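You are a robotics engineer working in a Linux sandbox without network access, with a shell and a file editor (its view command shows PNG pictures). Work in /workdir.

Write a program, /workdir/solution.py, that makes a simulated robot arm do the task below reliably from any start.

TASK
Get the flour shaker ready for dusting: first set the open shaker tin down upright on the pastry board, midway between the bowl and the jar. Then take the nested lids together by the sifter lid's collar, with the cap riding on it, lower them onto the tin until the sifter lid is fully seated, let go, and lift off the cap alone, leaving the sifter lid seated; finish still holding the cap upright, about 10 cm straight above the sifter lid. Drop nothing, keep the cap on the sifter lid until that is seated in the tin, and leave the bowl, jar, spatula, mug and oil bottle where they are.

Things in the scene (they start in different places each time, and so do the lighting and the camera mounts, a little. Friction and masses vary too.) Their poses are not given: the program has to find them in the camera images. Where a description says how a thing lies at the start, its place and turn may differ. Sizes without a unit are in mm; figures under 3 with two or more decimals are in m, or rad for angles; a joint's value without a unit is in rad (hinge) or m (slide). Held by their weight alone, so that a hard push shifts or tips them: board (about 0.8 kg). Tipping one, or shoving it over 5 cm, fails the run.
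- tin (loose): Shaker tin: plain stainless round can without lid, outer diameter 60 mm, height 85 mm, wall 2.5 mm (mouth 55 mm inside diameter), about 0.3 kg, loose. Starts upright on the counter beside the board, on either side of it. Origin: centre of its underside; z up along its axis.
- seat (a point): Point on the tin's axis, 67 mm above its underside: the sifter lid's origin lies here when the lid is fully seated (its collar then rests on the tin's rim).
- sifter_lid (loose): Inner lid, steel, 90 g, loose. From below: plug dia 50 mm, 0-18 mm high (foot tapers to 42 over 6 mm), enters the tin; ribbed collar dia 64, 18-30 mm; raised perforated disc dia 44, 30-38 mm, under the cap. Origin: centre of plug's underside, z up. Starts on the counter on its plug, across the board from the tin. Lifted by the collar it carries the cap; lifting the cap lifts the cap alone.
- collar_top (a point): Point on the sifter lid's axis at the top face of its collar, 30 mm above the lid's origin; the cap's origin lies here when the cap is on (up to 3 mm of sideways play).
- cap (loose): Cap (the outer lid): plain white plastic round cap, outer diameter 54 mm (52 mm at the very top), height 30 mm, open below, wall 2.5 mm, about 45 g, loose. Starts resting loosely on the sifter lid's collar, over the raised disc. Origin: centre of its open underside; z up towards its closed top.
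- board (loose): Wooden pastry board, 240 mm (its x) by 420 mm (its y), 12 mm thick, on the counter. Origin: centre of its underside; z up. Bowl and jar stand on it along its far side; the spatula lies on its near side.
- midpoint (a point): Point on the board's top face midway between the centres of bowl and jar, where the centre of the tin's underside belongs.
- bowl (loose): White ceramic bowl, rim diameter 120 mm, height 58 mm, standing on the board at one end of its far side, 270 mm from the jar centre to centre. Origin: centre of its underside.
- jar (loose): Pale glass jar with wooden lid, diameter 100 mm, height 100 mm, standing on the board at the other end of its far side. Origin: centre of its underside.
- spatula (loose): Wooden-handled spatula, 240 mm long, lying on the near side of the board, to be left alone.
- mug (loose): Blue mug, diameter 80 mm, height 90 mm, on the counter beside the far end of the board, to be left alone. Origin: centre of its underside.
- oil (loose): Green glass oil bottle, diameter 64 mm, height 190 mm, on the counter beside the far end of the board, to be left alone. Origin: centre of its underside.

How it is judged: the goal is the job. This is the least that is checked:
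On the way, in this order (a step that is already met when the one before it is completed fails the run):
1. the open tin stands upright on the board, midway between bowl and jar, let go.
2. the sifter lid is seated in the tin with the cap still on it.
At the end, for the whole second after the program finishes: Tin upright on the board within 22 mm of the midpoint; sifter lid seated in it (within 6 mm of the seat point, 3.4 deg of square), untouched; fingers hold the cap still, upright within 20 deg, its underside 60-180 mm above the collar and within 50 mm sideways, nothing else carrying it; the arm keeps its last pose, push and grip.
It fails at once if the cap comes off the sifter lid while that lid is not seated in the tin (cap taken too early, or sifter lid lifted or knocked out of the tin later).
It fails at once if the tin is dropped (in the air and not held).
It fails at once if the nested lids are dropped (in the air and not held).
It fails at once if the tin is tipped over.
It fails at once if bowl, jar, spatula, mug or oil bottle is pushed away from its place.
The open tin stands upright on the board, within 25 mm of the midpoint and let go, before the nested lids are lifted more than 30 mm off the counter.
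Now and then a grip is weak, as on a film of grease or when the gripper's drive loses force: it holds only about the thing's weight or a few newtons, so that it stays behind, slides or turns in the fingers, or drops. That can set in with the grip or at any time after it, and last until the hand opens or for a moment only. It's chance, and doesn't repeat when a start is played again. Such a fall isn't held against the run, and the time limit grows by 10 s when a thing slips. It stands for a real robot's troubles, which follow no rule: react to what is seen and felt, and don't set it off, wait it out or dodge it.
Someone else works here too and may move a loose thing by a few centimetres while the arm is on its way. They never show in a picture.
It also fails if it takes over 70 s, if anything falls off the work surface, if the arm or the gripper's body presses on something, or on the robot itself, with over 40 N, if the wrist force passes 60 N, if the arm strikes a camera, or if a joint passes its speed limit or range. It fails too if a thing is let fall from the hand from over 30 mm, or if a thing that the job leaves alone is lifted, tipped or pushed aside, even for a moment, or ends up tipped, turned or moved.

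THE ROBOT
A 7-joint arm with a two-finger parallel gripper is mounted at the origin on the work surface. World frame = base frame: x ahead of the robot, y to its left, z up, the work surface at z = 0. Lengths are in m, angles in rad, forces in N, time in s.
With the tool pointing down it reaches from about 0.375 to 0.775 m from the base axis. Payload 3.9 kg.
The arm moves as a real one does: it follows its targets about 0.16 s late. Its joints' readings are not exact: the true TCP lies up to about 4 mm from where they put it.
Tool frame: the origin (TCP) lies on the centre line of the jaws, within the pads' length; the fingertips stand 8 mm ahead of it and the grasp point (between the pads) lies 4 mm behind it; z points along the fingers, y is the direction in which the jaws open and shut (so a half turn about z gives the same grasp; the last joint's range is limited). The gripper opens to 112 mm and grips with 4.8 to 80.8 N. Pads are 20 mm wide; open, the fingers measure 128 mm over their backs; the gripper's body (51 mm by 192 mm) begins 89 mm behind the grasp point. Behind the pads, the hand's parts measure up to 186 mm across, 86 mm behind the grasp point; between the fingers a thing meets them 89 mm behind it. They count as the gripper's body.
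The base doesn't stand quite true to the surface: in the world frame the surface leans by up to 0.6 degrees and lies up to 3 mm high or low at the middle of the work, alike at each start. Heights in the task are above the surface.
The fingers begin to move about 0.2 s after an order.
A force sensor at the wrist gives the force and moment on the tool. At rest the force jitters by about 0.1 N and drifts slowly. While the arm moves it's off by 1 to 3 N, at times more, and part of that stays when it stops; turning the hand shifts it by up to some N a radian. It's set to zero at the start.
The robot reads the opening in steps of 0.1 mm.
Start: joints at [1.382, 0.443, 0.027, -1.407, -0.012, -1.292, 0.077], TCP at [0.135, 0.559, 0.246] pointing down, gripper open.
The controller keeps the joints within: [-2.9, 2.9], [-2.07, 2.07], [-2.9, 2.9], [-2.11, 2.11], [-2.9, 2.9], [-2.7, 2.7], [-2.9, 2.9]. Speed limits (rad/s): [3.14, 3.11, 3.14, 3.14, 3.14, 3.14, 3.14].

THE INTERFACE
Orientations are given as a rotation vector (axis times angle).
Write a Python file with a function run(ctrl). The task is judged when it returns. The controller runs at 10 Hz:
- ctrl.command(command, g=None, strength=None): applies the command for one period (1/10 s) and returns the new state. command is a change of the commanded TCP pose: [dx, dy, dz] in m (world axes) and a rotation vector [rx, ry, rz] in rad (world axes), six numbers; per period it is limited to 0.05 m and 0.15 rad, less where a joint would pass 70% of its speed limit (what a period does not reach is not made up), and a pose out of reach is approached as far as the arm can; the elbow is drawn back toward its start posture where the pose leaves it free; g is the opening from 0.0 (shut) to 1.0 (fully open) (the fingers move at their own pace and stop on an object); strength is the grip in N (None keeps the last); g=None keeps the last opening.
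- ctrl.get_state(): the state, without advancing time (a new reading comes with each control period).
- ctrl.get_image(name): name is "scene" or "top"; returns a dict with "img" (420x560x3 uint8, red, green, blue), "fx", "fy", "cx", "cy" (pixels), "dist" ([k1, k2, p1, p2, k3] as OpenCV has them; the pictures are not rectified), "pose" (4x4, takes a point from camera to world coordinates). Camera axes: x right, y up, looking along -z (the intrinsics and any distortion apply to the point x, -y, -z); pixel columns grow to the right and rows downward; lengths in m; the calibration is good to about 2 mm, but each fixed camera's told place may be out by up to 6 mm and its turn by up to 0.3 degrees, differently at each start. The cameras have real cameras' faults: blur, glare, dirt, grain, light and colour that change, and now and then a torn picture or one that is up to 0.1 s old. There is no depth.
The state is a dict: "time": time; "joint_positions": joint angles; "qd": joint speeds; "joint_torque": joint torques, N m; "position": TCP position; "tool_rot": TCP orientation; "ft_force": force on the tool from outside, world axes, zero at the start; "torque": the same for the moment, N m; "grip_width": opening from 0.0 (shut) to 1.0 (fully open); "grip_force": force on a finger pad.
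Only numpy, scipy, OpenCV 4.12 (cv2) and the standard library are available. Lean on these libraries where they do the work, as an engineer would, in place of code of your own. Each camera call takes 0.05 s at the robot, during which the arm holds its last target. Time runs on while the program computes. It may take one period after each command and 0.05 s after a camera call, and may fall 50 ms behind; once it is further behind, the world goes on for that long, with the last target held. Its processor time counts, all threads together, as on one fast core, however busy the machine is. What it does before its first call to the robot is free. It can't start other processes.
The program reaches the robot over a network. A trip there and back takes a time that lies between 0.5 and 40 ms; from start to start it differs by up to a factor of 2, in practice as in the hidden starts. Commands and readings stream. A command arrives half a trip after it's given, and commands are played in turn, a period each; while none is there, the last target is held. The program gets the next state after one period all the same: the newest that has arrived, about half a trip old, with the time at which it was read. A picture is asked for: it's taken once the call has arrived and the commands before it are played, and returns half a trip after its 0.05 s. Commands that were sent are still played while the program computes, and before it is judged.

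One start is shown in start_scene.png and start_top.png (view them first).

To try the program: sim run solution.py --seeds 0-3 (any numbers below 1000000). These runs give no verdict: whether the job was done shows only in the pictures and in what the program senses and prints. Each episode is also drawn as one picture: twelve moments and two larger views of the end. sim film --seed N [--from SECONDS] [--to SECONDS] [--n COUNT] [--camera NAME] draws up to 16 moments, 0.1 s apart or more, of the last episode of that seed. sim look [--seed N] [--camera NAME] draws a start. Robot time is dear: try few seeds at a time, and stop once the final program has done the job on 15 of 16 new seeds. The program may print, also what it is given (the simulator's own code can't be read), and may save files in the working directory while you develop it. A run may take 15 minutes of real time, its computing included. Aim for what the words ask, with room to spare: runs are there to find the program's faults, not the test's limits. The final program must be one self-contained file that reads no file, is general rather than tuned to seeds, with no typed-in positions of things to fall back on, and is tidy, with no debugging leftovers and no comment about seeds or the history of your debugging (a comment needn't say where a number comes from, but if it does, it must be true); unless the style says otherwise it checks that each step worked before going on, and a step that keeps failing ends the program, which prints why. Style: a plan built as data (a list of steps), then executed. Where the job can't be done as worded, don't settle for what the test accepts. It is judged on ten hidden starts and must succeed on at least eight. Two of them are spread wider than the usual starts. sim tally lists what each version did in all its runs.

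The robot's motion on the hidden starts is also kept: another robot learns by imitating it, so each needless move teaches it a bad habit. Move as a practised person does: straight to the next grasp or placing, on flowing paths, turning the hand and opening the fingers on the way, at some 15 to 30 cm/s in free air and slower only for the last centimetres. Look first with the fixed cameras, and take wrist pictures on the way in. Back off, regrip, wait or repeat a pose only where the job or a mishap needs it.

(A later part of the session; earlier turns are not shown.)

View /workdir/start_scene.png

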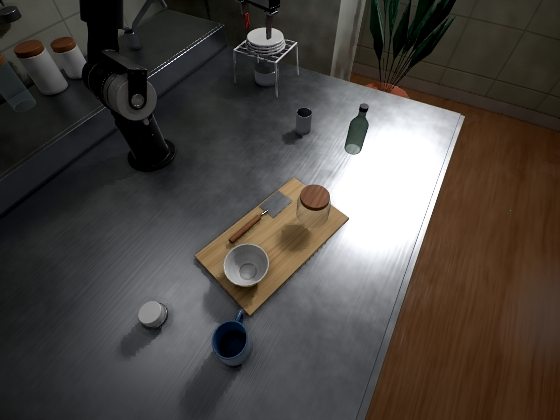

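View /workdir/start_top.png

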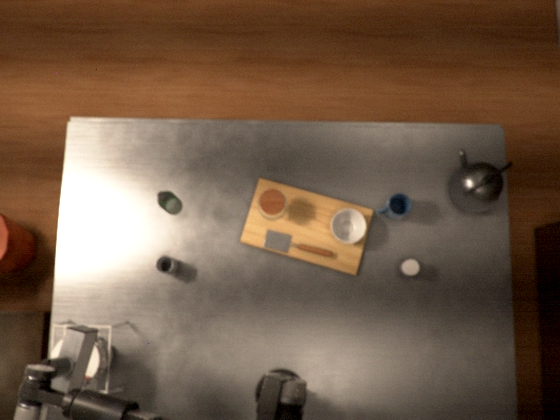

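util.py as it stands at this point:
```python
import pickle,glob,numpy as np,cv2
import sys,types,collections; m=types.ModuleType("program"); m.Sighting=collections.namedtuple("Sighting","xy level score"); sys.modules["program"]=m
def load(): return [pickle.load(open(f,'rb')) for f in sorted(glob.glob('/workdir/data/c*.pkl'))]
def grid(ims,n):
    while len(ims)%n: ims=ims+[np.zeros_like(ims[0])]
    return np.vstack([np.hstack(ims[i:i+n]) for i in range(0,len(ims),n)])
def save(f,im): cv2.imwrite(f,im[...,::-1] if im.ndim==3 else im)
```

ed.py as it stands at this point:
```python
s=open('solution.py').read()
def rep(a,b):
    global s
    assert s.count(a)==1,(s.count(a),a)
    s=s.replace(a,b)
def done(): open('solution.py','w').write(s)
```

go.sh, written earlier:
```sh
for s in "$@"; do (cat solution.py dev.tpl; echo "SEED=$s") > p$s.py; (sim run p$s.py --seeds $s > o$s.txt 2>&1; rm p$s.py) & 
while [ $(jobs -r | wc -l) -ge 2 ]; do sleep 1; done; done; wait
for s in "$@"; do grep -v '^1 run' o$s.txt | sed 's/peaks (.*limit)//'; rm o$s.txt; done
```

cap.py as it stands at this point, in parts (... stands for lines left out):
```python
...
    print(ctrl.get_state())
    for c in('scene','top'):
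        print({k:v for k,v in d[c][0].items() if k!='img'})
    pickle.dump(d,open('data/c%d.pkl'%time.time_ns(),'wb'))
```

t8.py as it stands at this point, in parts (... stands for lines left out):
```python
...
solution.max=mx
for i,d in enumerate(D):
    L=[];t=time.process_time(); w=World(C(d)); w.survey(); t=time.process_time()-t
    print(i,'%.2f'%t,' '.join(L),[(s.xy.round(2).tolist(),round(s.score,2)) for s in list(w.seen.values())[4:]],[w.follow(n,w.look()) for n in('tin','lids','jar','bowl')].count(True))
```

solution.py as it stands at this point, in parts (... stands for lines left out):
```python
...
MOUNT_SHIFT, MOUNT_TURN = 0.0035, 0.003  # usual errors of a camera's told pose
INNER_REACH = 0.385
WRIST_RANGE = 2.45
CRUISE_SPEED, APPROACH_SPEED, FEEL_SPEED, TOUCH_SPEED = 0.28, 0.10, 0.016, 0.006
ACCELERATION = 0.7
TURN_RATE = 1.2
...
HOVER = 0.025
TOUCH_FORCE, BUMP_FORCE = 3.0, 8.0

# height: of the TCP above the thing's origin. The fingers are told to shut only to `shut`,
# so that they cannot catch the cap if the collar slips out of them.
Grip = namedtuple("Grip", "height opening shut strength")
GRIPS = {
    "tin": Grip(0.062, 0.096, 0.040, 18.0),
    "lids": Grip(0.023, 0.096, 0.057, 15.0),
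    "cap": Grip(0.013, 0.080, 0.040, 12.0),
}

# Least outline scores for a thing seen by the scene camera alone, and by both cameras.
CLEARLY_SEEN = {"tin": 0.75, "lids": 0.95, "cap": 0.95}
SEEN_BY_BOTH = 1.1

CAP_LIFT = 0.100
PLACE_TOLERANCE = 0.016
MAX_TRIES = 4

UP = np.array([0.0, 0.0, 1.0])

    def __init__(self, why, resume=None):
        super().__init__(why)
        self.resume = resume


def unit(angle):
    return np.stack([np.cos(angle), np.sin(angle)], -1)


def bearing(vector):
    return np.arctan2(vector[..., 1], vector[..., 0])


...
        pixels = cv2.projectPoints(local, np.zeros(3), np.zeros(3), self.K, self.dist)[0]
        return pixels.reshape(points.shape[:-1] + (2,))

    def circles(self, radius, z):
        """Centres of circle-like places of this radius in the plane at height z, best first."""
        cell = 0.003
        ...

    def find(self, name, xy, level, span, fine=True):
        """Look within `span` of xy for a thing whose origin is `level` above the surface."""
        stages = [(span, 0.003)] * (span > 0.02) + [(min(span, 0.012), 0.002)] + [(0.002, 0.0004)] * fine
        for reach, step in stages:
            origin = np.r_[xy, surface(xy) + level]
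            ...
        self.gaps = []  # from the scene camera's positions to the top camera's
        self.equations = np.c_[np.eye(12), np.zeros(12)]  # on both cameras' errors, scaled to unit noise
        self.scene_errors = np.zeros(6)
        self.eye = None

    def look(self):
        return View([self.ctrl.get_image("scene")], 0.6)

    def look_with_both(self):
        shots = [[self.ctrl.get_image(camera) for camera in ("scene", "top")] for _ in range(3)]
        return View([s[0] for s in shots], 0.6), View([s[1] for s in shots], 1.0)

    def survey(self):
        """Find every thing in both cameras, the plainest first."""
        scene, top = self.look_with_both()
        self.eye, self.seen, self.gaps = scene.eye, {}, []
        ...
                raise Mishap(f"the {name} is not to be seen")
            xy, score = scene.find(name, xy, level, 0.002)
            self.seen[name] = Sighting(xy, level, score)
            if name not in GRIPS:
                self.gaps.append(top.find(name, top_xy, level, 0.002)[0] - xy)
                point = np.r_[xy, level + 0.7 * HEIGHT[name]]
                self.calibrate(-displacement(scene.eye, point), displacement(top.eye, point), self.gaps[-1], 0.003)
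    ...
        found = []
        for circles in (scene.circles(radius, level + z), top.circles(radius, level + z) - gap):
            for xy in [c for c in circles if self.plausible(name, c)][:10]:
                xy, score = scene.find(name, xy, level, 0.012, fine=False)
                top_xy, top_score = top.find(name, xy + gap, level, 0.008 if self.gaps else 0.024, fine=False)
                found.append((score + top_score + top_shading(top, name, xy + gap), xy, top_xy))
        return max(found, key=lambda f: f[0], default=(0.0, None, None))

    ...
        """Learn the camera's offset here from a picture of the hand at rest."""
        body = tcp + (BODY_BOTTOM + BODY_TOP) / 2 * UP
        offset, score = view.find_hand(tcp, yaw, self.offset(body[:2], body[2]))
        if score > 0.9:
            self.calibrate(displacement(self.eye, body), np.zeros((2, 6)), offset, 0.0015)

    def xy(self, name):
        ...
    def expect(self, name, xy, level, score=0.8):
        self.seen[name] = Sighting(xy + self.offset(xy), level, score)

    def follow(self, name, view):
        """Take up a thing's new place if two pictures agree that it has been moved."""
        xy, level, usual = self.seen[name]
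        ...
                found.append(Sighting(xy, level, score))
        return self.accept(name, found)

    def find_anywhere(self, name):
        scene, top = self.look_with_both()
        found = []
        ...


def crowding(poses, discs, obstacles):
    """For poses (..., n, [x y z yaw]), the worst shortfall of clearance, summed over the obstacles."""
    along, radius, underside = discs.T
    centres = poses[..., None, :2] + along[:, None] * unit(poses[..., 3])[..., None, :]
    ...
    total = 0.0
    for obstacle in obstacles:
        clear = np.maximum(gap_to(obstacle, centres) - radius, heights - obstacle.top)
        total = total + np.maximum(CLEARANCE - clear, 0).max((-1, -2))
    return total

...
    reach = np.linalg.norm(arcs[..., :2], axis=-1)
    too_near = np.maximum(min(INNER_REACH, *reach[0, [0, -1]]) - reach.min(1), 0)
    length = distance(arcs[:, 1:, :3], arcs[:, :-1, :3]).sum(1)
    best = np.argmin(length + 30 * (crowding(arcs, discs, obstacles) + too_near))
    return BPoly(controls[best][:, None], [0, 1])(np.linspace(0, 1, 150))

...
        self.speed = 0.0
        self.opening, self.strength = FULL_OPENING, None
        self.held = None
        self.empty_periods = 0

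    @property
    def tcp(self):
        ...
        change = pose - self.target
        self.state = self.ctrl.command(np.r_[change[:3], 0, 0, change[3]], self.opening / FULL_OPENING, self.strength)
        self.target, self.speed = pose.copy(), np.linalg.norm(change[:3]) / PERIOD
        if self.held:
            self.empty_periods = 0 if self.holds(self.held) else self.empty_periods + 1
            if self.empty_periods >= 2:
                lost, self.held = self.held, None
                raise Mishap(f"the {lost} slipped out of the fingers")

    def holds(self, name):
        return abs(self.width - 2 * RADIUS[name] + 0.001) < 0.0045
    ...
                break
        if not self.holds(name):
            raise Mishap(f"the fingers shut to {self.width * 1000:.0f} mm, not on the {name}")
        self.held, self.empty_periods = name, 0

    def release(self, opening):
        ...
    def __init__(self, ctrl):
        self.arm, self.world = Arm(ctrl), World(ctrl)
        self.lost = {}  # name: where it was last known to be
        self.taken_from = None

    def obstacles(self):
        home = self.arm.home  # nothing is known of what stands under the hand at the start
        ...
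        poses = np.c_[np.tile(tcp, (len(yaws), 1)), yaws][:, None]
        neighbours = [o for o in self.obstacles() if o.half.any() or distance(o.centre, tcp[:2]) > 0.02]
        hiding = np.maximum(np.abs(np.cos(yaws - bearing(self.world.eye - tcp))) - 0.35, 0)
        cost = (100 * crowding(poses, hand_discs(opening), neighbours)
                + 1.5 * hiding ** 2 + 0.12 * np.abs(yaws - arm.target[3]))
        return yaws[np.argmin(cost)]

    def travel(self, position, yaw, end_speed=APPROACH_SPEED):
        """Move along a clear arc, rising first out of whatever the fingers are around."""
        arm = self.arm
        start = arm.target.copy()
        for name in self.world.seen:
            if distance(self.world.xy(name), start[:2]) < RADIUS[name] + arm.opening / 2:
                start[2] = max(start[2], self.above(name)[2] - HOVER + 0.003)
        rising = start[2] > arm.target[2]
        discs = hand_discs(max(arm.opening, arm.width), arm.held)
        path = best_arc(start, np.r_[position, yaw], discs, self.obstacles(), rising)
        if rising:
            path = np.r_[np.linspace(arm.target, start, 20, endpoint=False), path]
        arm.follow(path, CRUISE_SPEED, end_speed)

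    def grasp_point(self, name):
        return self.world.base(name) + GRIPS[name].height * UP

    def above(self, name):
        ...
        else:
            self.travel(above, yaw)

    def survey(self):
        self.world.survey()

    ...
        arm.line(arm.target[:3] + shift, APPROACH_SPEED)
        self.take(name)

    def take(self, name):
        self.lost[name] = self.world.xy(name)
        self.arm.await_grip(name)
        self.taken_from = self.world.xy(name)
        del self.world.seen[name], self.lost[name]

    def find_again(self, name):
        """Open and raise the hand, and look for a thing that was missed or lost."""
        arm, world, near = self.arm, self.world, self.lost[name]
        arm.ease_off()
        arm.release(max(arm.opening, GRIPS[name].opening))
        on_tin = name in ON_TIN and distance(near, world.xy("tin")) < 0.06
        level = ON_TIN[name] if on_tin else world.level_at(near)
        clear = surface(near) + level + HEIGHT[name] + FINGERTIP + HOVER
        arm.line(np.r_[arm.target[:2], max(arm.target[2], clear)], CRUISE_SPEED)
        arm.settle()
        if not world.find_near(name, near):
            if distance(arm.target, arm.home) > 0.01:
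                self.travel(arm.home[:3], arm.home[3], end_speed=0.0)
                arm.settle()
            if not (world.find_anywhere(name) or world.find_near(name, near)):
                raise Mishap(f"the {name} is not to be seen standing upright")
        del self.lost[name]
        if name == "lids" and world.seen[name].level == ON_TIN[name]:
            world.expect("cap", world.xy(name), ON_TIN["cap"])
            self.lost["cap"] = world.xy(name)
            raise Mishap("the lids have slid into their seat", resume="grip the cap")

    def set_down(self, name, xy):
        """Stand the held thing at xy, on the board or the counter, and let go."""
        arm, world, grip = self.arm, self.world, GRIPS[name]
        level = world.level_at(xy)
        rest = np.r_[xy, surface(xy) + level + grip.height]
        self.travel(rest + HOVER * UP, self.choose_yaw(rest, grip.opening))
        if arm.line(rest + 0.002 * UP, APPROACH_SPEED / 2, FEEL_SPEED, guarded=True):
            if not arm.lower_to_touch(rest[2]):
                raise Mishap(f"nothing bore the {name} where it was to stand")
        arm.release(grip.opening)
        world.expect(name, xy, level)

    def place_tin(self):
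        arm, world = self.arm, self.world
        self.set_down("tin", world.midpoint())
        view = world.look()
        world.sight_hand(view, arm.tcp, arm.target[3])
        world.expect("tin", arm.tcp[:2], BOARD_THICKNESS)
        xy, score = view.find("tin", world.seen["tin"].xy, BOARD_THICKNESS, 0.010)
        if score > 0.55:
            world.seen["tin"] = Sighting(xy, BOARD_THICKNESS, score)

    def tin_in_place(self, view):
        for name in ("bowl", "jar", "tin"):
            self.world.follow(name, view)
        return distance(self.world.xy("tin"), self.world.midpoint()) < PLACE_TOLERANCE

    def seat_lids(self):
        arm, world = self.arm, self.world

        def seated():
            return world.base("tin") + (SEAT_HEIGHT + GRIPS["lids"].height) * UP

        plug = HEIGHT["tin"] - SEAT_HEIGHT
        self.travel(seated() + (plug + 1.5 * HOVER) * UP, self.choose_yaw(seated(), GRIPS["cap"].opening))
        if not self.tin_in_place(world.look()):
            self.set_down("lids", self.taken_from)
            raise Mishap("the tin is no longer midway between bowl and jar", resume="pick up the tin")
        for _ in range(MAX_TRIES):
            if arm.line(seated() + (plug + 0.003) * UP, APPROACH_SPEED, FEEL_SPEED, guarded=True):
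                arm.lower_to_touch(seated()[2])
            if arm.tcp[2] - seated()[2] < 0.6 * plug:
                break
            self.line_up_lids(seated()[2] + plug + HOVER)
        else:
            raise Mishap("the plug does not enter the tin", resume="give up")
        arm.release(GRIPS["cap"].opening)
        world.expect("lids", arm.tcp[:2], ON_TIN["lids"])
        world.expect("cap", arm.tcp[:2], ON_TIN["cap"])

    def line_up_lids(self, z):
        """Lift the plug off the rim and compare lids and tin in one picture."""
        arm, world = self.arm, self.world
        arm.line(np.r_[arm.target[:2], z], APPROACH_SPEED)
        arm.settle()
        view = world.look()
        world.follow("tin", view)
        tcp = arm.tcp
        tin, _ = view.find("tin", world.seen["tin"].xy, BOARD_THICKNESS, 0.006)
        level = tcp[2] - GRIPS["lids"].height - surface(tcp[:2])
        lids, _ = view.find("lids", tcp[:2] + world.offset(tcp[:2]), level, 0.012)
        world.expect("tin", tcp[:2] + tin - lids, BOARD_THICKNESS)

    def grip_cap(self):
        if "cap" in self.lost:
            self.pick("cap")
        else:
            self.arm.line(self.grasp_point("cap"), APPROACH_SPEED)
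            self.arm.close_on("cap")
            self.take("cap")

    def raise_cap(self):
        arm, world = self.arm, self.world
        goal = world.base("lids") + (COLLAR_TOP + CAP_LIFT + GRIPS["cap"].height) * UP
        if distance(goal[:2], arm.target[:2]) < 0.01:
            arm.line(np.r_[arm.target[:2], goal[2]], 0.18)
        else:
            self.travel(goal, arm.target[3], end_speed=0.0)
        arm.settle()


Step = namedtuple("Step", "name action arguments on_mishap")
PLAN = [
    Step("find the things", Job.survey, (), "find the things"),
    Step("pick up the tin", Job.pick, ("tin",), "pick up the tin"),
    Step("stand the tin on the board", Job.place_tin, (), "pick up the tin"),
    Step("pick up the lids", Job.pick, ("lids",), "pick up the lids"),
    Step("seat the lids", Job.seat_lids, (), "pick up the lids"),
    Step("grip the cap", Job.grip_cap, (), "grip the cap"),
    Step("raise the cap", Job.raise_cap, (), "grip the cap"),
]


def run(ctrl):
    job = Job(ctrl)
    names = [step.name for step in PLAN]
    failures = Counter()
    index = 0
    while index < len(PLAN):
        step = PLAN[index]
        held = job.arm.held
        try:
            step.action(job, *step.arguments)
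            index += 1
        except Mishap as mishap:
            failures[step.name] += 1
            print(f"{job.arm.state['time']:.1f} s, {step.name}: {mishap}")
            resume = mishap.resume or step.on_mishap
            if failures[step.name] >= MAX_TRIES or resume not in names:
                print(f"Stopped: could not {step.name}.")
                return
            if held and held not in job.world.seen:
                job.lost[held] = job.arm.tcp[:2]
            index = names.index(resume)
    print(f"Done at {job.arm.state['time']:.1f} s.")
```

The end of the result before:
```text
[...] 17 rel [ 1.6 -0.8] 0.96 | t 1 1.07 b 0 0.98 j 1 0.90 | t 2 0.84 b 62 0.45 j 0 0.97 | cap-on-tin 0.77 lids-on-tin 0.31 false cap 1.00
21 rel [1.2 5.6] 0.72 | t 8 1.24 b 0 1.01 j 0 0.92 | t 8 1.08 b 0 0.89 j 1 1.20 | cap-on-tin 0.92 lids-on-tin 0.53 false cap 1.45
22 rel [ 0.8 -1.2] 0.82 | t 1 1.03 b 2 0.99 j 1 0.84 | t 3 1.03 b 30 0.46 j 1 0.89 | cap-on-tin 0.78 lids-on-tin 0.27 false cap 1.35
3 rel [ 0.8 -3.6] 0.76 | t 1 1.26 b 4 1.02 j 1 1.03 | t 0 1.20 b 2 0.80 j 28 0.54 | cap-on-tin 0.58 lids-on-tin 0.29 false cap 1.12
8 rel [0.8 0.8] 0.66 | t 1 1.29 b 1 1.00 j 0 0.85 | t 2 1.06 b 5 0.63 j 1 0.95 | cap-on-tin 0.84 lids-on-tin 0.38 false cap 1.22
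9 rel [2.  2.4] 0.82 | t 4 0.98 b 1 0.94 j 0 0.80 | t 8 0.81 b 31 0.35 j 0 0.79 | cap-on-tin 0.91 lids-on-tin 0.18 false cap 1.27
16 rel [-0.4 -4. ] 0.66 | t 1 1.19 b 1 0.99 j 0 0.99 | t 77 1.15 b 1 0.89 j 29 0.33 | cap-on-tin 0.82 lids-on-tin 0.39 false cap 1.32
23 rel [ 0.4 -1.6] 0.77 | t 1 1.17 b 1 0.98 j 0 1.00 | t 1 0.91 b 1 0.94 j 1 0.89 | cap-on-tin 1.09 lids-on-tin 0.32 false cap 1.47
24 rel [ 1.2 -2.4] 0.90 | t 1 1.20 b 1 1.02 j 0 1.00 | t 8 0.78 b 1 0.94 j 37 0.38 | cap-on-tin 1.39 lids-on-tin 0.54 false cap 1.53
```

```bash
cd /workdir; cat > t13.py <<'E'
from util import *; from solution import *
class C:
    def __init__(s,d): s.d=d; s.n=-1
    def get_image(s,c): s.n+=1; return s.d[s.n][1]
yw=lambda s:bearing(Rotation.from_rotvec(s['tool_rot']).apply([0,1,0]))
for sd in [0,1,4,7,10,11,12,14,15,17,21,22,3,8,9,16,23,24]:
    L=pickle.load(open(f'data/r{sd}.pkl','rb')); w=World(C(L['im'])); w.survey()
    hs=[e[0] for e in L['ev'] if e[1]=='hand']; at=lambda t:[x for x in L['im'] if x[2]['time']<t+.01][-1]
    out='%2d'%sd
    def st(n,x):
        v=View([x[1]],.6); q,l,u=w.seen[n]; h=v.find(n,q,l,.002)[1]; a,s=v.find(n,q,l,.06); return a,' %s here %.2f best %.2f d %2.0f'%(n,h/u,s/u,distance(a,q)*1e3)
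    a,o=st('tin',L['im'][6]); out+=o; w.seen['tin']=w.seen['tin']._replace(xy=a); out+=' |'+st('tin',at(hs[0]))[1]
    ims=[x for x in L['im'][6:] if x[2]['time']>hs[1]-.2]
    out+=' |'+st('lids',ims[1])[1]+' |'+st('lids',ims[2])[1]
    for t in hs[:2]: x=at(t); w.sight_hand(View([x[1]],.6),x[2]['position'],yw(x[2]))
    s=ims[0][2];p=s['position']; xy,u=View([ims[1][1]],.6).find('tin',p[:2]+w.offset(p[:2]),.012,.01); y=yw(s); B=unit(y+np.pi/2); B*=np.sign(B@(w.eye-p)[:2])
    d=xy-w.offset(xy)-p[:2]; print(out,'| placed A %.1f B %.1f %.2f'%(d@unit(y)*1e3,d@B*1e3,u))
E
OMP_NUM_THREADS=1 python3 t13.py
```

```text
 0 tin here 0.91 best 0.91 d  2 | tin here 0.93 best 0.93 d  1 | lids here 0.85 best 0.85 d  0 | lids here 0.17 best 0.42 d 11 | placed A -0.3 B 2.0 0.81
 1 tin here 0.87 best 0.87 d  2 | tin here 0.64 best 0.64 d  3 | lids here 0.97 best 0.97 d  0 | lids here 0.92 best 0.92 d  0 | placed A 0.0 B 1.1 1.23
 4 tin here 0.95 best 0.95 d  1 | tin here 0.91 best 0.91 d  0 | lids here 0.96 best 0.96 d  0 | lids here 0.45 best 0.45 d  1 | placed A -1.9 B 2.6 0.98
 7 tin here 0.94 best 0.94 d  0 | tin here 0.99 best 0.99 d  3 | lids here 0.91 best 0.91 d  0 | lids here 0.26 best 0.55 d 15 | placed A -2.7 B 1.5 0.86
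10 tin here 0.91 best 0.91 d  0 | tin here 0.95 best 0.95 d  0 | lids here 0.86 best 0.86 d  0 | lids here 0.22 best 0.53 d 13 | placed A -0.5 B 4.0 0.95
11 tin here 0.96 best 0.96 d  0 | tin here 0.81 best 0.81 d  1 | lids here 0.93 best 0.93 d  0 | lids here 0.59 best 0.61 d 13 | placed A -0.3 B -0.8 0.96
12 tin here 0.97 best 0.97 d  1 | tin here 0.69 best 0.69 d  2 | lids here 0.58 best 0.58 d  0 | lids here 0.25 best 0.38 d 59 | placed A -1.2 B 0.1 0.91
14 tin here 0.82 best 0.82 d  3 | tin here 0.60 best 0.60 d  1 | lids here 0.90 best 0.90 d  0 | lids here 0.36 best 0.43 d 25 | placed A -2.8 B -2.2 0.91
15 tin here 0.97 best 0.97 d  2 | tin here 1.06 best 1.06 d  2 | lids here 0.93 best 0.93 d  1 | lids here 0.49 best 0.49 d  1 | placed A 1.6 B -4.8 0.77
17 tin here 0.86 best 0.86 d  0 | tin here 0.96 best 0.96 d  0 | lids here 0.96 best 0.96 d  0 | lids here 0.26 best 0.48 d 10 | placed A 1.1 B 0.9 1.03
21 tin here 0.90 best 0.90 d  1 | tin here 0.60 best 0.60 d  2 | lids here 0.94 best 0.94 d  0 | lids here 0.42 best 0.53 d 13 | placed A -0.8 B 3.6 0.89
22 tin here 1.04 best 1.04 d  1 | tin here 0.67 best 0.67 d  2 | lids here 1.17 best 1.17 d  0 | lids here 0.98 best 0.98 d  1 | placed A 1.7 B 3.3 0.84
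 3 tin here 0.17 best 0.90 d 25 | tin here 0.64 best 0.64 d  3 | lids here 0.89 best 0.89 d  0 | lids here 0.74 best 0.74 d  1 | placed A 3.0 B 3.4 0.96
 8 tin here 0.35 best 0.97 d 14 | tin here 1.02 best 1.02 d  3 | lids here 0.98 best 0.98 d  1 | lids here 0.36 best 0.52 d 13 | placed A 1.3 B -2.3 0.84
 9 tin here 0.08 best 0.99 d 22 | tin here 0.97 best 0.97 d  0 | lids here 0.96 best 0.96 d  0 | lids here 0.49 best 0.49 d  1 | placed A -2.3 B -2.4 0.80
16 tin here 0.24 best 0.89 d 19 | tin here 1.04 best 1.04 d  4 | lids here 0.89 best 0.89 d  1 | lids here 0.41 best 0.48 d  9 | placed A -1.2 B 2.0 0.79
23 tin here -0.03 best 0.87 d 27 | tin here 0.86 best 0.86 d  4 | lids here 0.76 best 0.76 d  1 | lids here 0.26 best 0.48 d 12 | placed A -1.0 B -0.7 0.90
24 tin here -0.11 best 1.00 d 34 | tin here 0.93 best 0.93 d  0 | lids here 0.82 best 0.82 d  0 | lids here 0.51 best 0.57 d 15 | placed A 0.3 B 2.4 1.08
```

```bash
cd /workdir; python3 - <<'E'
import ed
from ed import *
rep("""# height: of the TCP above the thing's origin. The fingers are told to shut only to `shut`,
# so that they cannot catch the cap if the collar slips out of them.""","""# height: of the TCP above the thing's origin. The fingers are told to shut only to `shut`, so that
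# they cannot catch the cap if the collar slips out of them, nor the sifter if the cap is missing.""")
rep("0.080, 0.040, 12.0","0.080, 0.046, 12.0")
rep("MAX_TRIES = 4","MAX_TRIES = 5")
rep('''CLEARLY_SEEN = {"tin": 0.75, "lids": 0.95, "cap": 0.95}
SEEN_BY_BOTH = 1.1''','''SEEN = {"tin": 0.6, "lids": 0.85, "cap": 0.6, "hand": 0.9}
SEEN_BY_BOTH = 1.1''')
rep('''        self.resume = resume

''','''        self.resume = resume


class Slip(Mishap):
    def __init__(self, thing):
        super().__init__(f"the {thing} slipped out of the fingers")
        self.thing = thing

''')
rep("[(min(span, 0.012), 0.002)]","[(span if span <= 0.02 else 0.008, 0.002)]")
rep('''    def circles(self''','''    def covers(self, xy, z):
        pixel = self.project(np.r_[xy, z][None])[0]
        return bool(np.all((pixel > 10) & (pixel < np.array(self.image.shape[1::-1]) - 10)))

    def circles(self''')
rep('''        self.eye = None

    def look(self):
        return View([self.ctrl.get_image("scene")], 0.6)
''','''        self.eye = None
        self.view = None  # the scene camera's latest picture

    def look(self):
        self.view = View([self.ctrl.get_image("scene")], 0.6)
        return self.view
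''')
rep("            if name not in GRIPS:\n","            if name not in GRIPS and score > 0.5:\n")
rep('''                xy, score = scene.find(name, xy, level, 0.012, fine=False)
                top_xy, top_score = top.find(name, xy + gap, level, 0.008 if self.gaps else 0.024, fine=False)
''','''                if scene.covers(xy, level + z):
                    xy, score = scene.find(name, xy, level, 0.012, fine=False)
                    top_xy, top_score = top.find(name, xy + gap, level, 0.008 if self.gaps else 0.024, fine=False)
                else:
                    top_xy, top_score = top.find(name, xy + gap, level, 0.012, fine=False)
                    xy, score = top_xy - gap, top_score
''')
rep("        if score > 0.9:\n","        if score > SEEN[\"hand\"]:\n")
a=ed.s.index("    def follow(self, name"); b=ed.s.index("    def find_anywhere")
ed.s=ed.s[:a]+'''    def follow(self, name, span=0.06):
        """Take up a thing's new place if the latest picture and one more agree that it has been moved."""
        xy, level, usual = self.seen[name]
        _, here = self.view.find(name, xy, level, 0.002)
        if here > 0.7 * usual:
            return False
        new, score = self.view.find(name, xy, level, span)
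        if distance(new, xy) < 0.004 or score < max(here + 0.15, 0.75 * usual, 0.5):
            return False
        again, score = self.look().find(name, new, level, 0.008)
        if distance(again, new) > 0.003 or score < 0.7 * usual:
            return False
        self.seen[name] = Sighting((new + again) / 2, level, usual)
        return True

    def refine(self, name):
        """Blend where the arm left a thing with where the latest picture shows it."""
        xy, level, _ = self.seen[name]
        new, score = self.view.find(name, xy, level, 0.008)
        if score > SEEN[name]:
            self.seen[name] = Sighting((xy + new) / 2 if distance(xy, new) < 0.007 else new, level, score)

    def find_near(self, name, near):
        """Look for a lost thing on the tin, or standing near the place where it was lost."""
        view = self.look()
        self.seen.pop(name, None)
        if name in ON_TIN:
            # A bare sifter looks like a cap too, but then the fit falls well off the tin's axis.
            axis = self.seen["tin"].xy
            xy, score = view.find(name, axis, ON_TIN[name], 0.024)
            if score > SEEN[name] and distance(xy, axis) < 0.009:
                self.seen[name] = Sighting(xy, ON_TIN[name], score)
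                return True
        if name == "cap":
            return False
        found = []
        for level in (0.0, BOARD_THICKNESS):
            xy, score = view.find(name, near + self.offset(near), level, 0.09)
            if score > SEEN[name]:
                found.append(Sighting(xy, level, score))
        return self.accept(name, found)

'''+ed.s[b:]
rep("""the worst shortfall of clearance, summed over the obstacles.""","""a steep cost on the worst shortfall of clearance to each obstacle.""")
rep("np.maximum(CLEARANCE - clear, 0).max((-1, -2))","np.maximum(1 - clear / CLEARANCE, 0).max((-1, -2)) ** 2")
rep("length + 30 * (crowding(arcs, discs, obstacles) + too_near)","length + crowding(arcs, discs, obstacles) + 30 * too_near")
rep("        self.empty_periods = 0\n","")
rep('''        if self.held:
            self.empty_periods = 0 if self.holds(self.held) else self.empty_periods + 1
            if self.empty_periods >= 2:
                lost, self.held = self.held, None
                raise Mishap(f"the {lost} slipped out of the fingers")
''','''        if self.held and not self.holds(self.held):
            lost, self.held = self.held, None
            raise Slip(lost)
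''')
rep("self.held, self.empty_periods = name, 0","self.held = name")
rep("cost = (100 * crowding","cost = (3 * crowding")
a=ed.s.index("    def travel(self"); b=ed.s.index("    def grasp_point")
ed.s=ed.s[:a]+'''    def travel(self, position, yaw, end_speed=APPROACH_SPEED):
        """Move along a clear arc, rising straight first past whatever the fingers have just gripped or left."""
        arm = self.arm
        start = arm.target.copy()
        tops = [self.above(name) - (HOVER - 0.003) * UP for name in self.world.seen]
        if arm.held:
            tops.append(self.taken_from + (HEIGHT[arm.held] + FINGERTIP) * UP)
        start[2] = max([start[2]] + [top[2] for top in tops if distance(top[:2], start[:2]) < 0.06])
        rising = start[2] > arm.target[2]
        discs = hand_discs(max(arm.opening, arm.width), arm.held)
        path = best_arc(start, np.r_[position, yaw], discs, self.obstacles(), rising)
        if rising:
            path = np.r_[np.linspace(arm.target, start, 20, endpoint=False), path]
        arm.follow(path, CRUISE_SPEED, end_speed)

'''+ed.s[b:]
a=ed.s.index("    def survey(self):\n        self.world")
ed.s=ed.s[:a]+'''    def take(self, name):
        arm, world = self.arm, self.world
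        self.lost[name] = world.xy(name)
        arm.await_grip(name)
        self.taken_from = world.base(name)
        del world.seen[name], self.lost[name]

    def find_again(self, name):
        """Open and raise the hand, and look for a thing that was missed or lost."""
        arm, world, near = self.arm, self.world, self.lost[name]
        arm.release(max(arm.opening, GRIPS[name].opening))
        on_tin = name in ON_TIN and distance(near, world.xy("tin")) < 0.06
        level = ON_TIN[name] if on_tin else world.level_at(near)
        clear = surface(near) + level + HEIGHT[name] + FINGERTIP + HOVER
        arm.line(np.r_[arm.target[:2], max(arm.target[2], clear)], CRUISE_SPEED)
        arm.settle()
        if not (world.find_near(name, near) or world.find_near(name, near)):
            if distance(arm.target, arm.home) > 0.01:
                self.travel(arm.home[:3], arm.home[3], end_speed=0.0)
                arm.settle()
            if not (world.find_near(name, near) or world.find_anywhere(name)):
                raise Mishap(f"the {name} is not to be seen standing upright")
        del self.lost[name]
        if name == "lids" and world.seen[name].level == ON_TIN[name]:
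            self.lost["cap"] = world.xy(name)
            raise Mishap("the lids have slid into their seat", resume="grip the cap")

    def set_down(self, name, xy):
        """Stand the held thing at xy, on the board or the counter, and let go."""
        arm, world, grip = self.arm, self.world, GRIPS[name]
        level = world.level_at(xy)
        rest = np.r_[xy, surface(xy) + level + grip.height]
        self.travel(rest + HOVER * UP, self.choose_yaw(rest, grip.opening))
        if arm.line(rest + 0.002 * UP, APPROACH_SPEED / 2, FEEL_SPEED, guarded=True):
            arm.lower_to_touch(rest[2])
        arm.release(grip.opening)
        world.expect(name, arm.tcp[:2], level)

    def line_up_lids(self, z):
        """Lift the plug clear of the rim, and compare lids and tin in one picture."""
        arm, world = self.arm, self.world
        arm.line(np.r_[arm.target[:2], z], APPROACH_SPEED)
        arm.settle()
        view, tcp = world.look(), arm.tcp
        tin, _ = view.find("tin", world.seen["tin"].xy, BOARD_THICKNESS, 0.016)
        level = tcp[2] - GRIPS["lids"].height - surface(tcp[:2])
        lids, _ = view.find("lids", tcp[:2] + world.offset(tcp[:2], tcp[2]), level, 0.012)
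        world.seen["tin"] = world.seen["tin"]._replace(xy=tin)
        self.lids_off_centre = lids - world.offset(lids, tcp[2]) - tcp[:2]

    # ---- the steps

    def survey(self):
        self.world.survey()

    def reach(self, name):
        """Go to just above a thing, and follow it if it has been moved meanwhile."""
        if name in self.lost:
            self.find_again(name)
        self.arm.opening = GRIPS[name].opening
        self.approach(name)
        self.world.look()
        if self.world.follow(name):
            self.approach(name)

    def grasp(self, name):
        """Go down around a thing, centre the hand on it by a picture of both, and grip."""
        arm, world = self.arm, self.world
        self.lost[name] = world.xy(name)
        if not arm.line(self.grasp_point(name), APPROACH_SPEED, guarded=True):
            raise Mishap(f"the fingers met something on the way down to the {name}")
        arm.settle()
        world.sight_hand(world.look(), arm.tcp, arm.target[3])
        world.follow(name, span=0.04)
        shift = np.r_[world.xy(name) - arm.tcp[:2], 0.0]
        if np.linalg.norm(shift) > 0.02:
            raise Mishap(f"the {name} is no longer between the fingers")
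        arm.close_on(name)
        arm.line(arm.target[:3] + shift, APPROACH_SPEED)
        self.take(name)
        self.lids_off_centre = np.zeros(2)

    def check_neighbours(self):
        for name in ("bowl", "jar"):
            self.world.follow(name)

    def place_tin(self):
        arm, world = self.arm, self.world
        self.set_down("tin", world.midpoint())
        world.sight_hand(world.look(), arm.tcp, arm.target[3])
        world.expect("tin", arm.tcp[:2], BOARD_THICKNESS)

    def check_tin(self):
        world = self.world
        if not world.follow("tin"):
            world.refine("tin")
        if distance(world.xy("tin"), world.midpoint()) > PLACE_TOLERANCE:
            raise Mishap("the tin is not midway between bowl and jar")

    def carry_lids(self):
        """Bring the lids over the tin, and see that it is still in its place."""
        world = self.world
        over = world.base("tin") + (HEIGHT["tin"] + GRIPS["lids"].height) * UP
        self.travel(over + 1.5 * HOVER * UP, self.choose_yaw(over, GRIPS["cap"].opening))
        world.look()
        if world.follow("tin", span=0.04) and distance(world.xy("tin"), world.midpoint()) > PLACE_TOLERANCE:
            self.set_down("lids", self.taken_from[:2])
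            raise Mishap("the tin has been moved from its place", resume="reach for the tin")

    def seat_lids(self):
        """Lower the plug into the tin until the collar is felt to rest on the rim, and let go."""
        arm, world = self.arm, self.world
        plug = HEIGHT["tin"] - SEAT_HEIGHT
        seated = world.base("tin") + np.r_[-self.lids_off_centre, SEAT_HEIGHT + GRIPS["lids"].height]
        free = arm.line(seated + (plug + 0.003) * UP, APPROACH_SPEED, FEEL_SPEED, guarded=True)
        borne = free and arm.lower_to_touch(seated[2])
        # Lids that have slid in the fingers are borne early, but not by the plug's whole length.
        if not borne or arm.tcp[2] - seated[2] > 0.65 * plug:
            self.line_up_lids(seated[2] + plug + HOVER)
            raise Mishap("the lids did not come to rest in their seat", resume="seat the lids")
        arm.release(GRIPS["cap"].opening)
        for name in ON_TIN:
            world.expect(name, arm.tcp[:2] + self.lids_off_centre, ON_TIN[name])
        world.expect("tin", world.xy("lids"), BOARD_THICKNESS)

    def grip_cap(self):
        if "cap" in self.lost:
            self.reach("cap")
            self.grasp("cap")
        else:
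            self.arm.line(self.grasp_point("cap"), APPROACH_SPEED)
            self.arm.close_on("cap")
            self.take("cap")

    def raise_cap(self):
        arm = self.arm
        goal = self.world.base("lids") + (COLLAR_TOP + CAP_LIFT + GRIPS["cap"].height) * UP
        if distance(goal[:2], arm.target[:2]) < 0.01:
            arm.line(np.r_[arm.target[:2], goal[2]], LIFT_SPEED)
        else:
            self.travel(goal, arm.target[3], end_speed=0.0)
        arm.settle()

    def check_cap(self):
        """If the grip has gone weak or the cap has slid, put the cap back to take it afresh."""
        arm, world, grip = self.arm, self.world, GRIPS["cap"]
        view, tcp = world.look(), arm.tcp
        centre = tcp[:2] + world.offset(tcp[:2], tcp[2])
        xy, score = view.find("cap", centre, tcp[2] - grip.height - surface(centre), 0.016)
        sagging = score > 1.0 and (xy - centre) @ unit(bearing(view.eye - tcp)) > 0.006
        arm.wait(1)
        if sagging or arm.state["grip_force"] < grip.strength / 2:
            rest = world.base("lids")[2] + COLLAR_TOP + grip.height
            if arm.line(np.r_[arm.target[:2], rest + HOVER], LIFT_SPEED, FEEL_SPEED, guarded=True):
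                arm.lower_to_touch(rest)
            arm.release(grip.opening)
            world.expect("cap", arm.tcp[:2], ON_TIN["cap"])
            raise Mishap("the cap was not held firmly")


# ---------------------------------------------------------------- the plan

Step = namedtuple("Step", "name action arguments after_mishap")
PLAN = [
    Step("find the things", Job.survey, (), "find the things"),
    Step("reach for the tin", Job.reach, ("tin",), "reach for the tin"),
    Step("check bowl and jar", Job.check_neighbours, (), "reach for the tin"),
    Step("grasp the tin", Job.grasp, ("tin",), "reach for the tin"),
    Step("stand the tin on the board", Job.place_tin, (), "reach for the tin"),
    Step("reach for the lids", Job.reach, ("lids",), "reach for the lids"),
    Step("check the tin", Job.check_tin, (), "reach for the tin"),
    Step("grasp the lids", Job.grasp, ("lids",), "reach for the lids"),
    Step("carry the lids to the tin", Job.carry_lids, (), "reach for the lids"),
    Step("seat the lids", Job.seat_lids, (), "reach for the lids"),
    Step("grip the cap", Job.grip_cap, (), "grip the cap"),
    Step("raise the cap", Job.raise_cap, (), "grip the cap"),
    Step("check the hold on the cap", Job.check_cap, (), "grip the cap"),
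]


def run(ctrl):
    job = Job(ctrl)
    names = [step.name for step in PLAN]
    failures = Counter()
    index = 0
    while index < len(PLAN):
        step = PLAN[index]
        try:
            step.action(job, *step.arguments)
            index += 1
        except Mishap as mishap:
            print(f"{job.arm.state['time']:.1f} s, {step.name}: {mishap}")
            failures[step.name] += 1
            if failures[step.name] >= MAX_TRIES:
                print(f"Stopped: could not {step.name}.")
                return
            if isinstance(mishap, Slip):
                job.lost[mishap.thing] = job.arm.tcp[:2]
            index = names.index(mishap.resume or step.after_mishap)
    print(f"Done at {job.arm.state['time']:.1f} s.")
'''
rep("        self.taken_from = None\n","        self.taken_from = None  # where the held thing stood\n        self.lids_off_centre = np.zeros(2)  # from the TCP, once measured\n")
rep("CRUISE_SPEED, APPROACH_SPEED, FEEL_SPEED, TOUCH_SPEED = 0.28, 0.10, 0.016, 0.006","CRUISE_SPEED, LIFT_SPEED, APPROACH_SPEED = 0.28, 0.18, 0.10\nFEEL_SPEED, TOUCH_SPEED = 0.016, 0.006")
done()
s=open('dev.tpl').read().replace("lambda s,r,n,v:r and","lambda s,r,n:r and").replace("    try: _run","    inject(globals().get('FAULT'),ctrl)\n    try: _run")
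s+='''
def inject(kind,ctrl):
    """One-off faults, to exercise the recovery paths."""
    done=set()
    def once(k):
        if k in done: return False
        done.add(k); print('  INJECT',k); return True
    if not kind: return
    o=Arm.step
    def step(s,p):
        z=s.tcp[2]; up=p[2]-s.target[2]
        if 'lids_stay' in kind and s.held=='lids' and up>0 and once('lids_stay'):
            s.opening=.07; h=s.held; s.held=None
            for _ in range(3): o(s,s.target)
            s.held=h; s.holds=lambda n:s.tcp[2]<.04
        if 'cap_stay' in kind and s.held=='cap' and up>0 and once('cap_stay'):
            s.opening=.062; h=s.held; s.held=None
            for _ in range(3): o(s,s.target)
            s.held=h; s.holds=lambda n:s.tcp[2]<.15
        if 'lids_in' in kind and s.held=='lids' and up<0 and .1<z<.114 and once('lids_in'): s.opening=.075
        if 'tin_drop' in kind and s.held=='tin' and up<0 and z<.1 and once('tin_drop'): s.opening=.075
        try: o(s,p)
        except Slip:
            s.__dict__.pop('holds',None); raise
    Arm.step=step
    if 'rim' in kind:
        c=Job.carry_lids
        def f(j):
            c(j)
            if once('rim'): t=j.world.seen['tin']; j.world.seen['tin']=t._replace(xy=t.xy+[.003,.009])
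        sub(c,f)
    if 'misplace' in kind:
        sd=Job.set_down
        Job.set_down=lambda j,n,xy:sd(j,n,xy+([-.025,0] if once('misplace') else 0))
    if 'weak_end' in kind:
        c2=Job.check_cap
        def g(j):
            if once('weak_end'): j.arm.strength=4.8; j.arm.wait(4)
            c2(j)
        sub(c2,g)
def sub(a,b):
    PLAN[:]=[p._replace(action=b) if p.action is a else p for p in PLAN]
'''
open('dev.tpl','w').write(s)
s=open('go.sh').read().replace('echo "SEED=$s")','echo "SEED=$s"; echo "FAULT=\'$FAULT\'")')
open('go.sh','w').write(s)
E
sed -i 's/range(4)/range(3)/; /print/d; /for c in(.scene.,.top.):$/{}' cap.py; cat > cap.py <<'E'
import pickle,time
def run(ctrl):
    d={'scene':[],'top':[]}
    for i in range(3):
        for c in('scene','top'): d[c].append(ctrl.get_image(c))
    pickle.dump(d,open('data/c%d.pkl'%time.time_ns(),'wb'))
E
sim run cap.py --seeds 100-139 | tail -1; sed -i 's/\[w.follow(n,w.look())/[(w.look(),w.follow(n))[1]/; s/if .default. in k and/if "default" in k and/' t8.py; OMP_NUM_THREADS=1 python3 t8.py | tail -40
```

```bash
cd /workdir; FAULT="lids_stay cap_stay" bash go.sh 25; FAULT="rim weak_end misplace" bash go.sh 26; FAULT="tin_drop lids_in" bash go.sh 27
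```

```text
40 run
24 0.45 2.48|1.00 2.40|0.64 2.28|1.25 1.73|0.65 2.31|1.23 1.56|0.87 [([0.35, -0.37], 0.98), ([0.53, 0.48], 0.69)] 0
25 0.43 2.33|1.02 2.21|1.27 1.78|1.01 2.01|0.66 1.95|1.11 2.57|0.97 [([0.56, -0.38], 0.76), ([0.57, 0.38], 0.7)] 0
26 0.43 2.23|1.35 2.77|0.54 2.08|1.13 1.85|0.59 1.90|1.15 3.39|1.32 [([0.43, -0.38], 0.72), ([0.34, 0.35], 1.47)] 0
27 0.42 2.42|1.04 1.70|0.56 1.93|0.97 1.54|0.70 2.36|1.21 3.20|1.12 [([0.34, 0.25], 1.09), ([0.49, -0.44], 1.35)] 0
28 0.42 2.24|1.13 2.69|1.68 2.09|1.12 2.02|0.72 2.40|1.18 3.22|0.90 [([0.43, 0.28], 1.3), ([0.56, -0.35], 1.59)] 0
29 0.44 2.18|1.22 2.51|0.71 2.13|1.17 1.88|0.72 2.56|1.28 3.43|1.39 [([0.42, 0.32], 1.26), ([0.46, -0.34], 1.5)] 0
30 0.43 2.54|1.39 2.12|0.62 1.88|1.00 1.65|0.70 2.22|1.24 1.26|1.17 [([0.55, -0.38], 1.03), ([0.4, 0.4], 0.73)] 0
31 0.43 2.47|1.53 2.51|0.76 1.90|1.10 1.99|0.64 2.25|1.38 2.90|1.40 [([0.48, -0.28], 1.11), ([0.41, 0.34], 1.51)] 0
32 0.45 2.40|1.06 2.35|1.31 1.82|1.11 1.93|0.60 2.53|1.35 3.38|0.86 [([0.45, 0.27], 1.19), ([0.51, -0.42], 1.53)] 0
33 0.45 2.28|1.36 2.63|1.00 2.16|1.25 1.77|0.68 2.64|1.17 3.45|1.35 [([0.37, 0.37], 1.29), ([0.54, -0.36], 1.59)] 0
34 0.45 2.31|1.86 2.46|0.72 2.18|1.19 1.90|0.60 2.21|1.23 3.33|0.99 [([0.4, 0.44], 0.88), ([0.33, -0.28], 1.45)] 0
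35 0.47 2.06|1.10 2.39|0.65 1.81|0.97 1.52|0.67 2.12|1.21 1.31|1.23 [([0.46, -0.26], 0.94), ([0.54, -0.08], 0.44)] 0
36 0.43 2.04|1.18 2.42|0.69 2.07|1.13 1.91|0.75 2.19|0.97 3.33|1.05 [([0.57, 0.31], 1.22), ([0.42, -0.31], 1.43)] 0
37 0.44 2.30|1.46 1.95|1.12 2.12|1.21 1.81|0.56 2.05|1.19 1.75|0.96 [([0.43, -0.39], 0.86), ([0.58, 0.42], 0.66)] 0
38 0.44 2.36|1.24 2.75|0.49 1.93|1.13 1.99|0.52 2.07|1.07 3.27|1.16 [([0.3, 0.38], 0.73), ([0.46, -0.39], 1.42)] 0
39 0.44 2.30|1.19 2.38|1.38 1.88|0.94 1.58|0.60 2.16|1.03 2.45|1.06 [([0.43, -0.3], 1.09), ([0.58, 0.24], 0.5)] 0
40 0.45 2.43|0.96 1.95|1.56 1.73|1.03 1.88|0.64 2.28|1.10 3.42|1.67 [([0.58, 0.33], 0.95), ([0.56, -0.4], 1.49)] 0
41 0.45 2.34|0.97 2.23|0.65 2.00|1.14 1.78|0.50 2.46|1.16 3.22|1.23 [([0.51, 0.39], 1.08), ([0.37, -0.3], 1.5)] 0
42 0.42 2.37|1.19 2.59|0.86 2.14|1.23 1.89|0.76 2.36|1.26 3.38|1.04 [([0.35, 0.3], 1.03), ([0.51, -0.38], 1.46)] 0
43 0.44 2.41|1.24 2.47|0.72 2.02|1.11 2.07|0.57 2.04|0.91 2.50|1.21 [([0.32, -0.27], 0.78), ([0.42, 0.25], 0.58)] 0
44 0.45 2.37|1.62 2.54|0.86 1.93|1.06 1.72|0.49 2.27|1.19 3.07|1.27 [([0.48, 0.42], 0.94), ([0.44, -0.37], 1.18)] 0
45 0.43 2.40|1.67 2.79|0.69 2.11|1.24 1.95|0.58 2.40|1.22 3.30|0.93 [([0.49, 0.27], 1.39), ([0.5, -0.43], 1.5)] 0
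46 0.43 2.39|1.25 2.57|0.62 2.18|1.23 1.81|0.76 1.99|1.44 1.84|1.15 [([0.46, -0.44], 1.0), ([0.38, 0.41], 1.31)] 0
47 0.42 2.34|1.03 2.44|1.13 1.71|1.07 1.92|0.41 2.07|1.19 3.38|1.17 [([0.35, 0.32], 0.82), ([0.31, -0.35], 1.47)] 0
48 0.42 2.40|1.71 2.42|1.04 2.17|1.26 1.77|0.66 2.07|1.40 2.12|0.90 [([0.47, -0.41], 1.05), ([0.49, 0.31], 1.4)] 0
49 0.42 2.32|1.43 2.13|0.68 2.12|1.22 1.78|0.59 2.16|1.23 1.54|1.00 [([0.31, -0.3], 0.9), ([0.51, 0.34], 0.97)] 0
50 0.43 2.48|1.58 2.38|1.02 2.01|1.02 1.98|0.54 2.63|1.75 3.34|1.03 [([0.41, 0.42], 1.38), ([0.41, -0.26], 1.35)] 0
51 0.43 2.41|1.31 2.72|0.77 1.92|1.09 1.98|0.57 2.17|1.17 2.41|1.05 [([0.44, -0.31], 1.05), ([0.5, 0.36], 1.38)] 0
52 0.42 2.33|0.99 2.11|0.95 1.76|1.05 1.79|0.63 2.06|0.95 2.59|1.36 [([0.57, -0.31], 0.79), ([0.49, 0.38], 0.77)] 0
53 0.42 2.16|1.10 2.36|1.14 1.98|1.12 1.96|0.62 1.66|0.91 2.65|1.11 [([0.48, -0.4], 0.79), ([0.5, 0.35], 0.72)] 0
54 0.43 2.39|1.31 2.49|1.05 1.86|1.03 1.74|0.77 2.50|1.38 3.39|0.96 [([0.36, 0.31], 1.15), ([0.38, -0.44], 1.5)] 0
55 0.42 2.42|1.49 2.55|0.93 1.78|1.05 1.87|0.68 1.94|1.41 3.40|1.21 [([0.35, -0.41], 0.84), ([0.33, 0.32], 1.51)] 0
56 0.42 2.43|1.49 2.00|1.09 1.81|1.14 1.93|0.72 2.60|1.22 3.40|0.99 [([0.48, 0.47], 1.21), ([0.39, -0.35], 1.49)] 0
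57 0.43 2.18|1.32 2.30|0.79 2.05|0.80 1.54|0.60 1.84|0.82 1.72|1.16 [([0.46, -0.24], 0.86), ([0.52, 0.41], 0.15)] 0
58 0.43 2.28|1.15 2.42|0.60 1.64|1.10 1.84|0.52 1.96|1.21 2.91|1.38 [([0.4, -0.36], 0.74), ([0.4, 0.4], 1.35)] 0
59 0.43 2.36|1.35 2.71|0.98 1.74|1.05 1.96|0.70 1.95|1.32 3.43|1.30 [([0.33, -0.31], 0.93), ([0.35, 0.26], 1.48)] 0
60 0.42 2.27|1.04 2.56|0.89 1.92|1.03 1.91|0.67 2.16|1.02 2.39|1.07 [([0.48, -0.3], 0.92), ([0.45, 0.35], 0.7)] 0
61 0.42 2.52|0.99 1.93|0.66 1.84|1.18 1.89|0.62 2.06|1.05 3.21|1.05 [([0.32, 0.34], 0.91), ([0.52, -0.46], 1.38)] 0
62 0.43 2.24|1.31 2.65|1.32 1.86|1.13 2.05|0.71 2.51|1.17 3.27|0.86 [([0.53, 0.37], 1.18), ([0.59, -0.37], 1.46)] 0
63 0.43 2.24|1.38 2.54|0.76 1.79|0.87 1.36|0.63 2.18|1.17 3.21|1.31 [([0.56, 0.43], 1.1), ([0.5, -0.4], 1.48)] 0
```

```text
seed 25: ran (28.83 s, 0.47 s of it while the program computed)
  : {'wrist_N': 19.12, 'joint_speed': 0.39}
  printed:
      [1.0] {'tin': [0.58, 0.29], 'lids': [0.43, -0.43]} [0.59, -0.08]
      [4.4] hand [ -0.1 -11.9] pred [ 2.9 -4.8] 2.21
      [5.1] grip tin 60.2 [580.4 293.7  60.8] yaw 56 q7 -2.0
      [8.6] touch True 0.2 [589.1 -70.4  73.7] [-2.8  1.6 10.8]
      [9.1] hand [-2.3 -7.1] pred [ 0.3 -7.5] 1.63
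      [12.6] hand [-3.1 -3.2] pred [-0.8 -5.1] 1.71
      [13.3] grip lids 63.6 [ 431.2 -428.    22.3] yaw -69 q7 -1.2
      INJECT lids_stay
      [13.7] weak lids 0.0 69.7 [ 431.  -428.    22.8] [-0.3  0.  -0.1]
      [13.8] weak lids 0.0 69.9 [ 431.3 -428.3   23.8] [-0.3 -0.  -0.3]
      [13.9] weak lids 0.0 69.9 [ 431.2 -428.4   28.4] [-0.6 -0.2 -0.9]
      [14.0] weak lids 0.0 69.9 [ 428.8 -426.2   38.3] [-0.6  0.5 -1.2]
    14.1 s, carry the lids to the tin: the lids slipped out of the fingers
      [15.1] near True (array([ 0.4, -0.4]), 0.0, 1.2796097993850708)
      [16.4] hand [-3.2 -3.3] pred [-2.1 -4. ] 1.74
      [17.1] grip lids 63.6 [ 431.2 -425.4   22. ] yaw -69 q7 -1.1
      [21.4] touch True 0.3 [591.6 -72.4 101.8] [-1.9  1.7 13.2]
      [22.8] grip cap 54.6 [591.4 -72.3 122. ] yaw -129 q7 0.6
      INJECT cap_stay
      [23.2] weak cap 0.0 61.6 [592.2 -72.4 122.8] [-0.1  0.1 -0.2]
      [23.3] weak cap 0.0 62.0 [591.8 -72.4 123.5] [ 0.4 -0.1 -0.7]
      [23.4] weak cap 0.0 62.0 [589.9 -72.2 126.6] [0.  0.1 0.2]
      [23.5] weak cap 0.0 62.0 [590.  -72.2 135.9] [-0.5 -0.1  1.8]
    23.6 s, raise the cap: the cap slipped out of the fingers
      [24.3] near True (array([ 0.6, -0.1]), 0.109, 2.0043630599975586)
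      [25.5] hand [-2.1 -8.2] pred [-1.7 -6.7] 1.82
      [26.1] grip cap 54.6 [592.4 -72.  122.2] yaw -129 q7 0.6
    Done at 27.4 s.
seed 25 drawn, picture: /workdir/pics/film_92_25.png
seed 26: ran (37.15 s, 0.46 s of it while the program computed)
  : {'wrist_N': 18.04, 'joint_speed': 0.38}
  printed:
      [0.9] {'tin': [0.46, -0.39], 'lids': [0.55, 0.28]} [0.66, -0.02]
      [6.1] hand [-0.5  1.2] pred [ 2.5 -0.7] 1.87
      [6.8] grip tin 60.0 [ 464.7 -388.7   60. ] yaw -79 q7 -0.9
      INJECT misplace
      [10.3] touch True -2.7 [642.3 -17.3  71.2] [-3.4  0.2 17.2]
      [10.8] hand [-1.4 -1.4] pred [-0.3  0.5] 1.7
    12.6 s, check the tin: the tin is not midway between bowl and jar
      [15.2] hand [-1.8 -1.9] pred [-1.  -0.8] 1.57
      [15.9] grip tin 60.0 [642.5 -19.4  73.3] yaw -174 q7 1.5
      [18.0] touch True -0.5 [668.7 -15.3  73.6] [-1.1  0.6  2.6]
      [18.5] hand [-2.2 -2. ] pred [-1.4 -1.3] 1.45
      [21.4] hand [-0.6 -3.3] pred [-1.4 -2.9] 1.51
      [22.1] grip lids 63.6 [550.2 278.7  22.5] yaw -174 q7 2.0
      INJECT rim
      [25.0] touch True 20.8 [672.9  -4.8 123. ] [-1.  -0.6 10.3]
    25.8 s, seat the lids: the lids did not come to rest in their seat
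      [27.7] touch True 3.6 [672.4 -14.2 105.7] [-1.2  0.5  7.5]
      [29.0] grip cap 54.5 [670.8 -16.4 122.4] yaw -174 q7 1.5
      INJECT weak_end
      [33.3] touch True 0.0 [671.1 -16.4 122.2] [-0.7  0.1  4.7]
    33.7 s, check the hold on the cap: the cap was not held firmly
      [34.4] grip cap 54.5 [670.5 -16.4 122.1] yaw -174 q7 1.5
      [34.7] weak cap 5.8 53.9 [669.9 -16.7 125.9] [-1.1  0.3 -1.7]
    Done at 35.8 s.
seed 26 drawn, picture: /workdir/pics/film_93_26.png
seed 27: ran (28.93 s, 0.43 s of it while the program computed)
  : {'wrist_N': 20.11, 'joint_speed': 0.19}; upsets: ['tin was moved 32 mm at 2.0 s']
  printed:
      [0.9] {'tin': [0.52, 0.47], 'lids': [0.43, -0.45]} [0.67, 0.09]
      [3.0] MOVED tin [491.7 484. ]
      [4.2] hand [ 5.  -4.1] pred [-1.4  3. ] 2.03
      [4.9] grip tin 60.0 [486.5 490.   60.1] yaw -4 q7 -0.6
      INJECT tin_drop
    7.9 s, stand the tin on the board: the tin slipped out of the fingers
      [9.1] near True (array([0.7, 0.1]), 0.012, 0.8490960001945496)
      [10.3] hand [ 2.2 -1.9] pred [ 3.3 -1.9] 1.92
      [11.0] grip tin 60.2 [669.5  88.8  73.8] yaw -4 q7 -1.3
      [13.2] touch True -0.1 [668.5  89.2  73.8] [-1.7  0.7  7.3]
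      [13.7] hand [ 1.9 -1.1] pred [ 2.7 -1.9] 1.8
      [17.6] hand [1.8 2.9] pred [2.6 0.6] 1.68
      [18.3] grip lids 63.6 [ 431.5 -453.2   20.8] yaw -69 q7 -1.2
      INJECT lids_in
    22.7 s, seat the lids: the lids slipped out of the fingers
      [24.1] near True (array([0.7, 0.1]), 0.079, 1.4266440868377686)
    24.0 s, reach for the lids: the lids have slid into their seat
      [24.5] near True (array([0.7, 0.1]), 0.109, 1.9383518695831299)
      [25.6] hand [ 2.7 -2.6] pred [ 2.3 -1.5] 1.94
      [26.1] grip cap 54.6 [666.5  89.6 122.1] yaw -9 q7 -1.2
    Done at 27.5 s.
seed 27 drawn, picture: /workdir/pics/film_94_27.png
```

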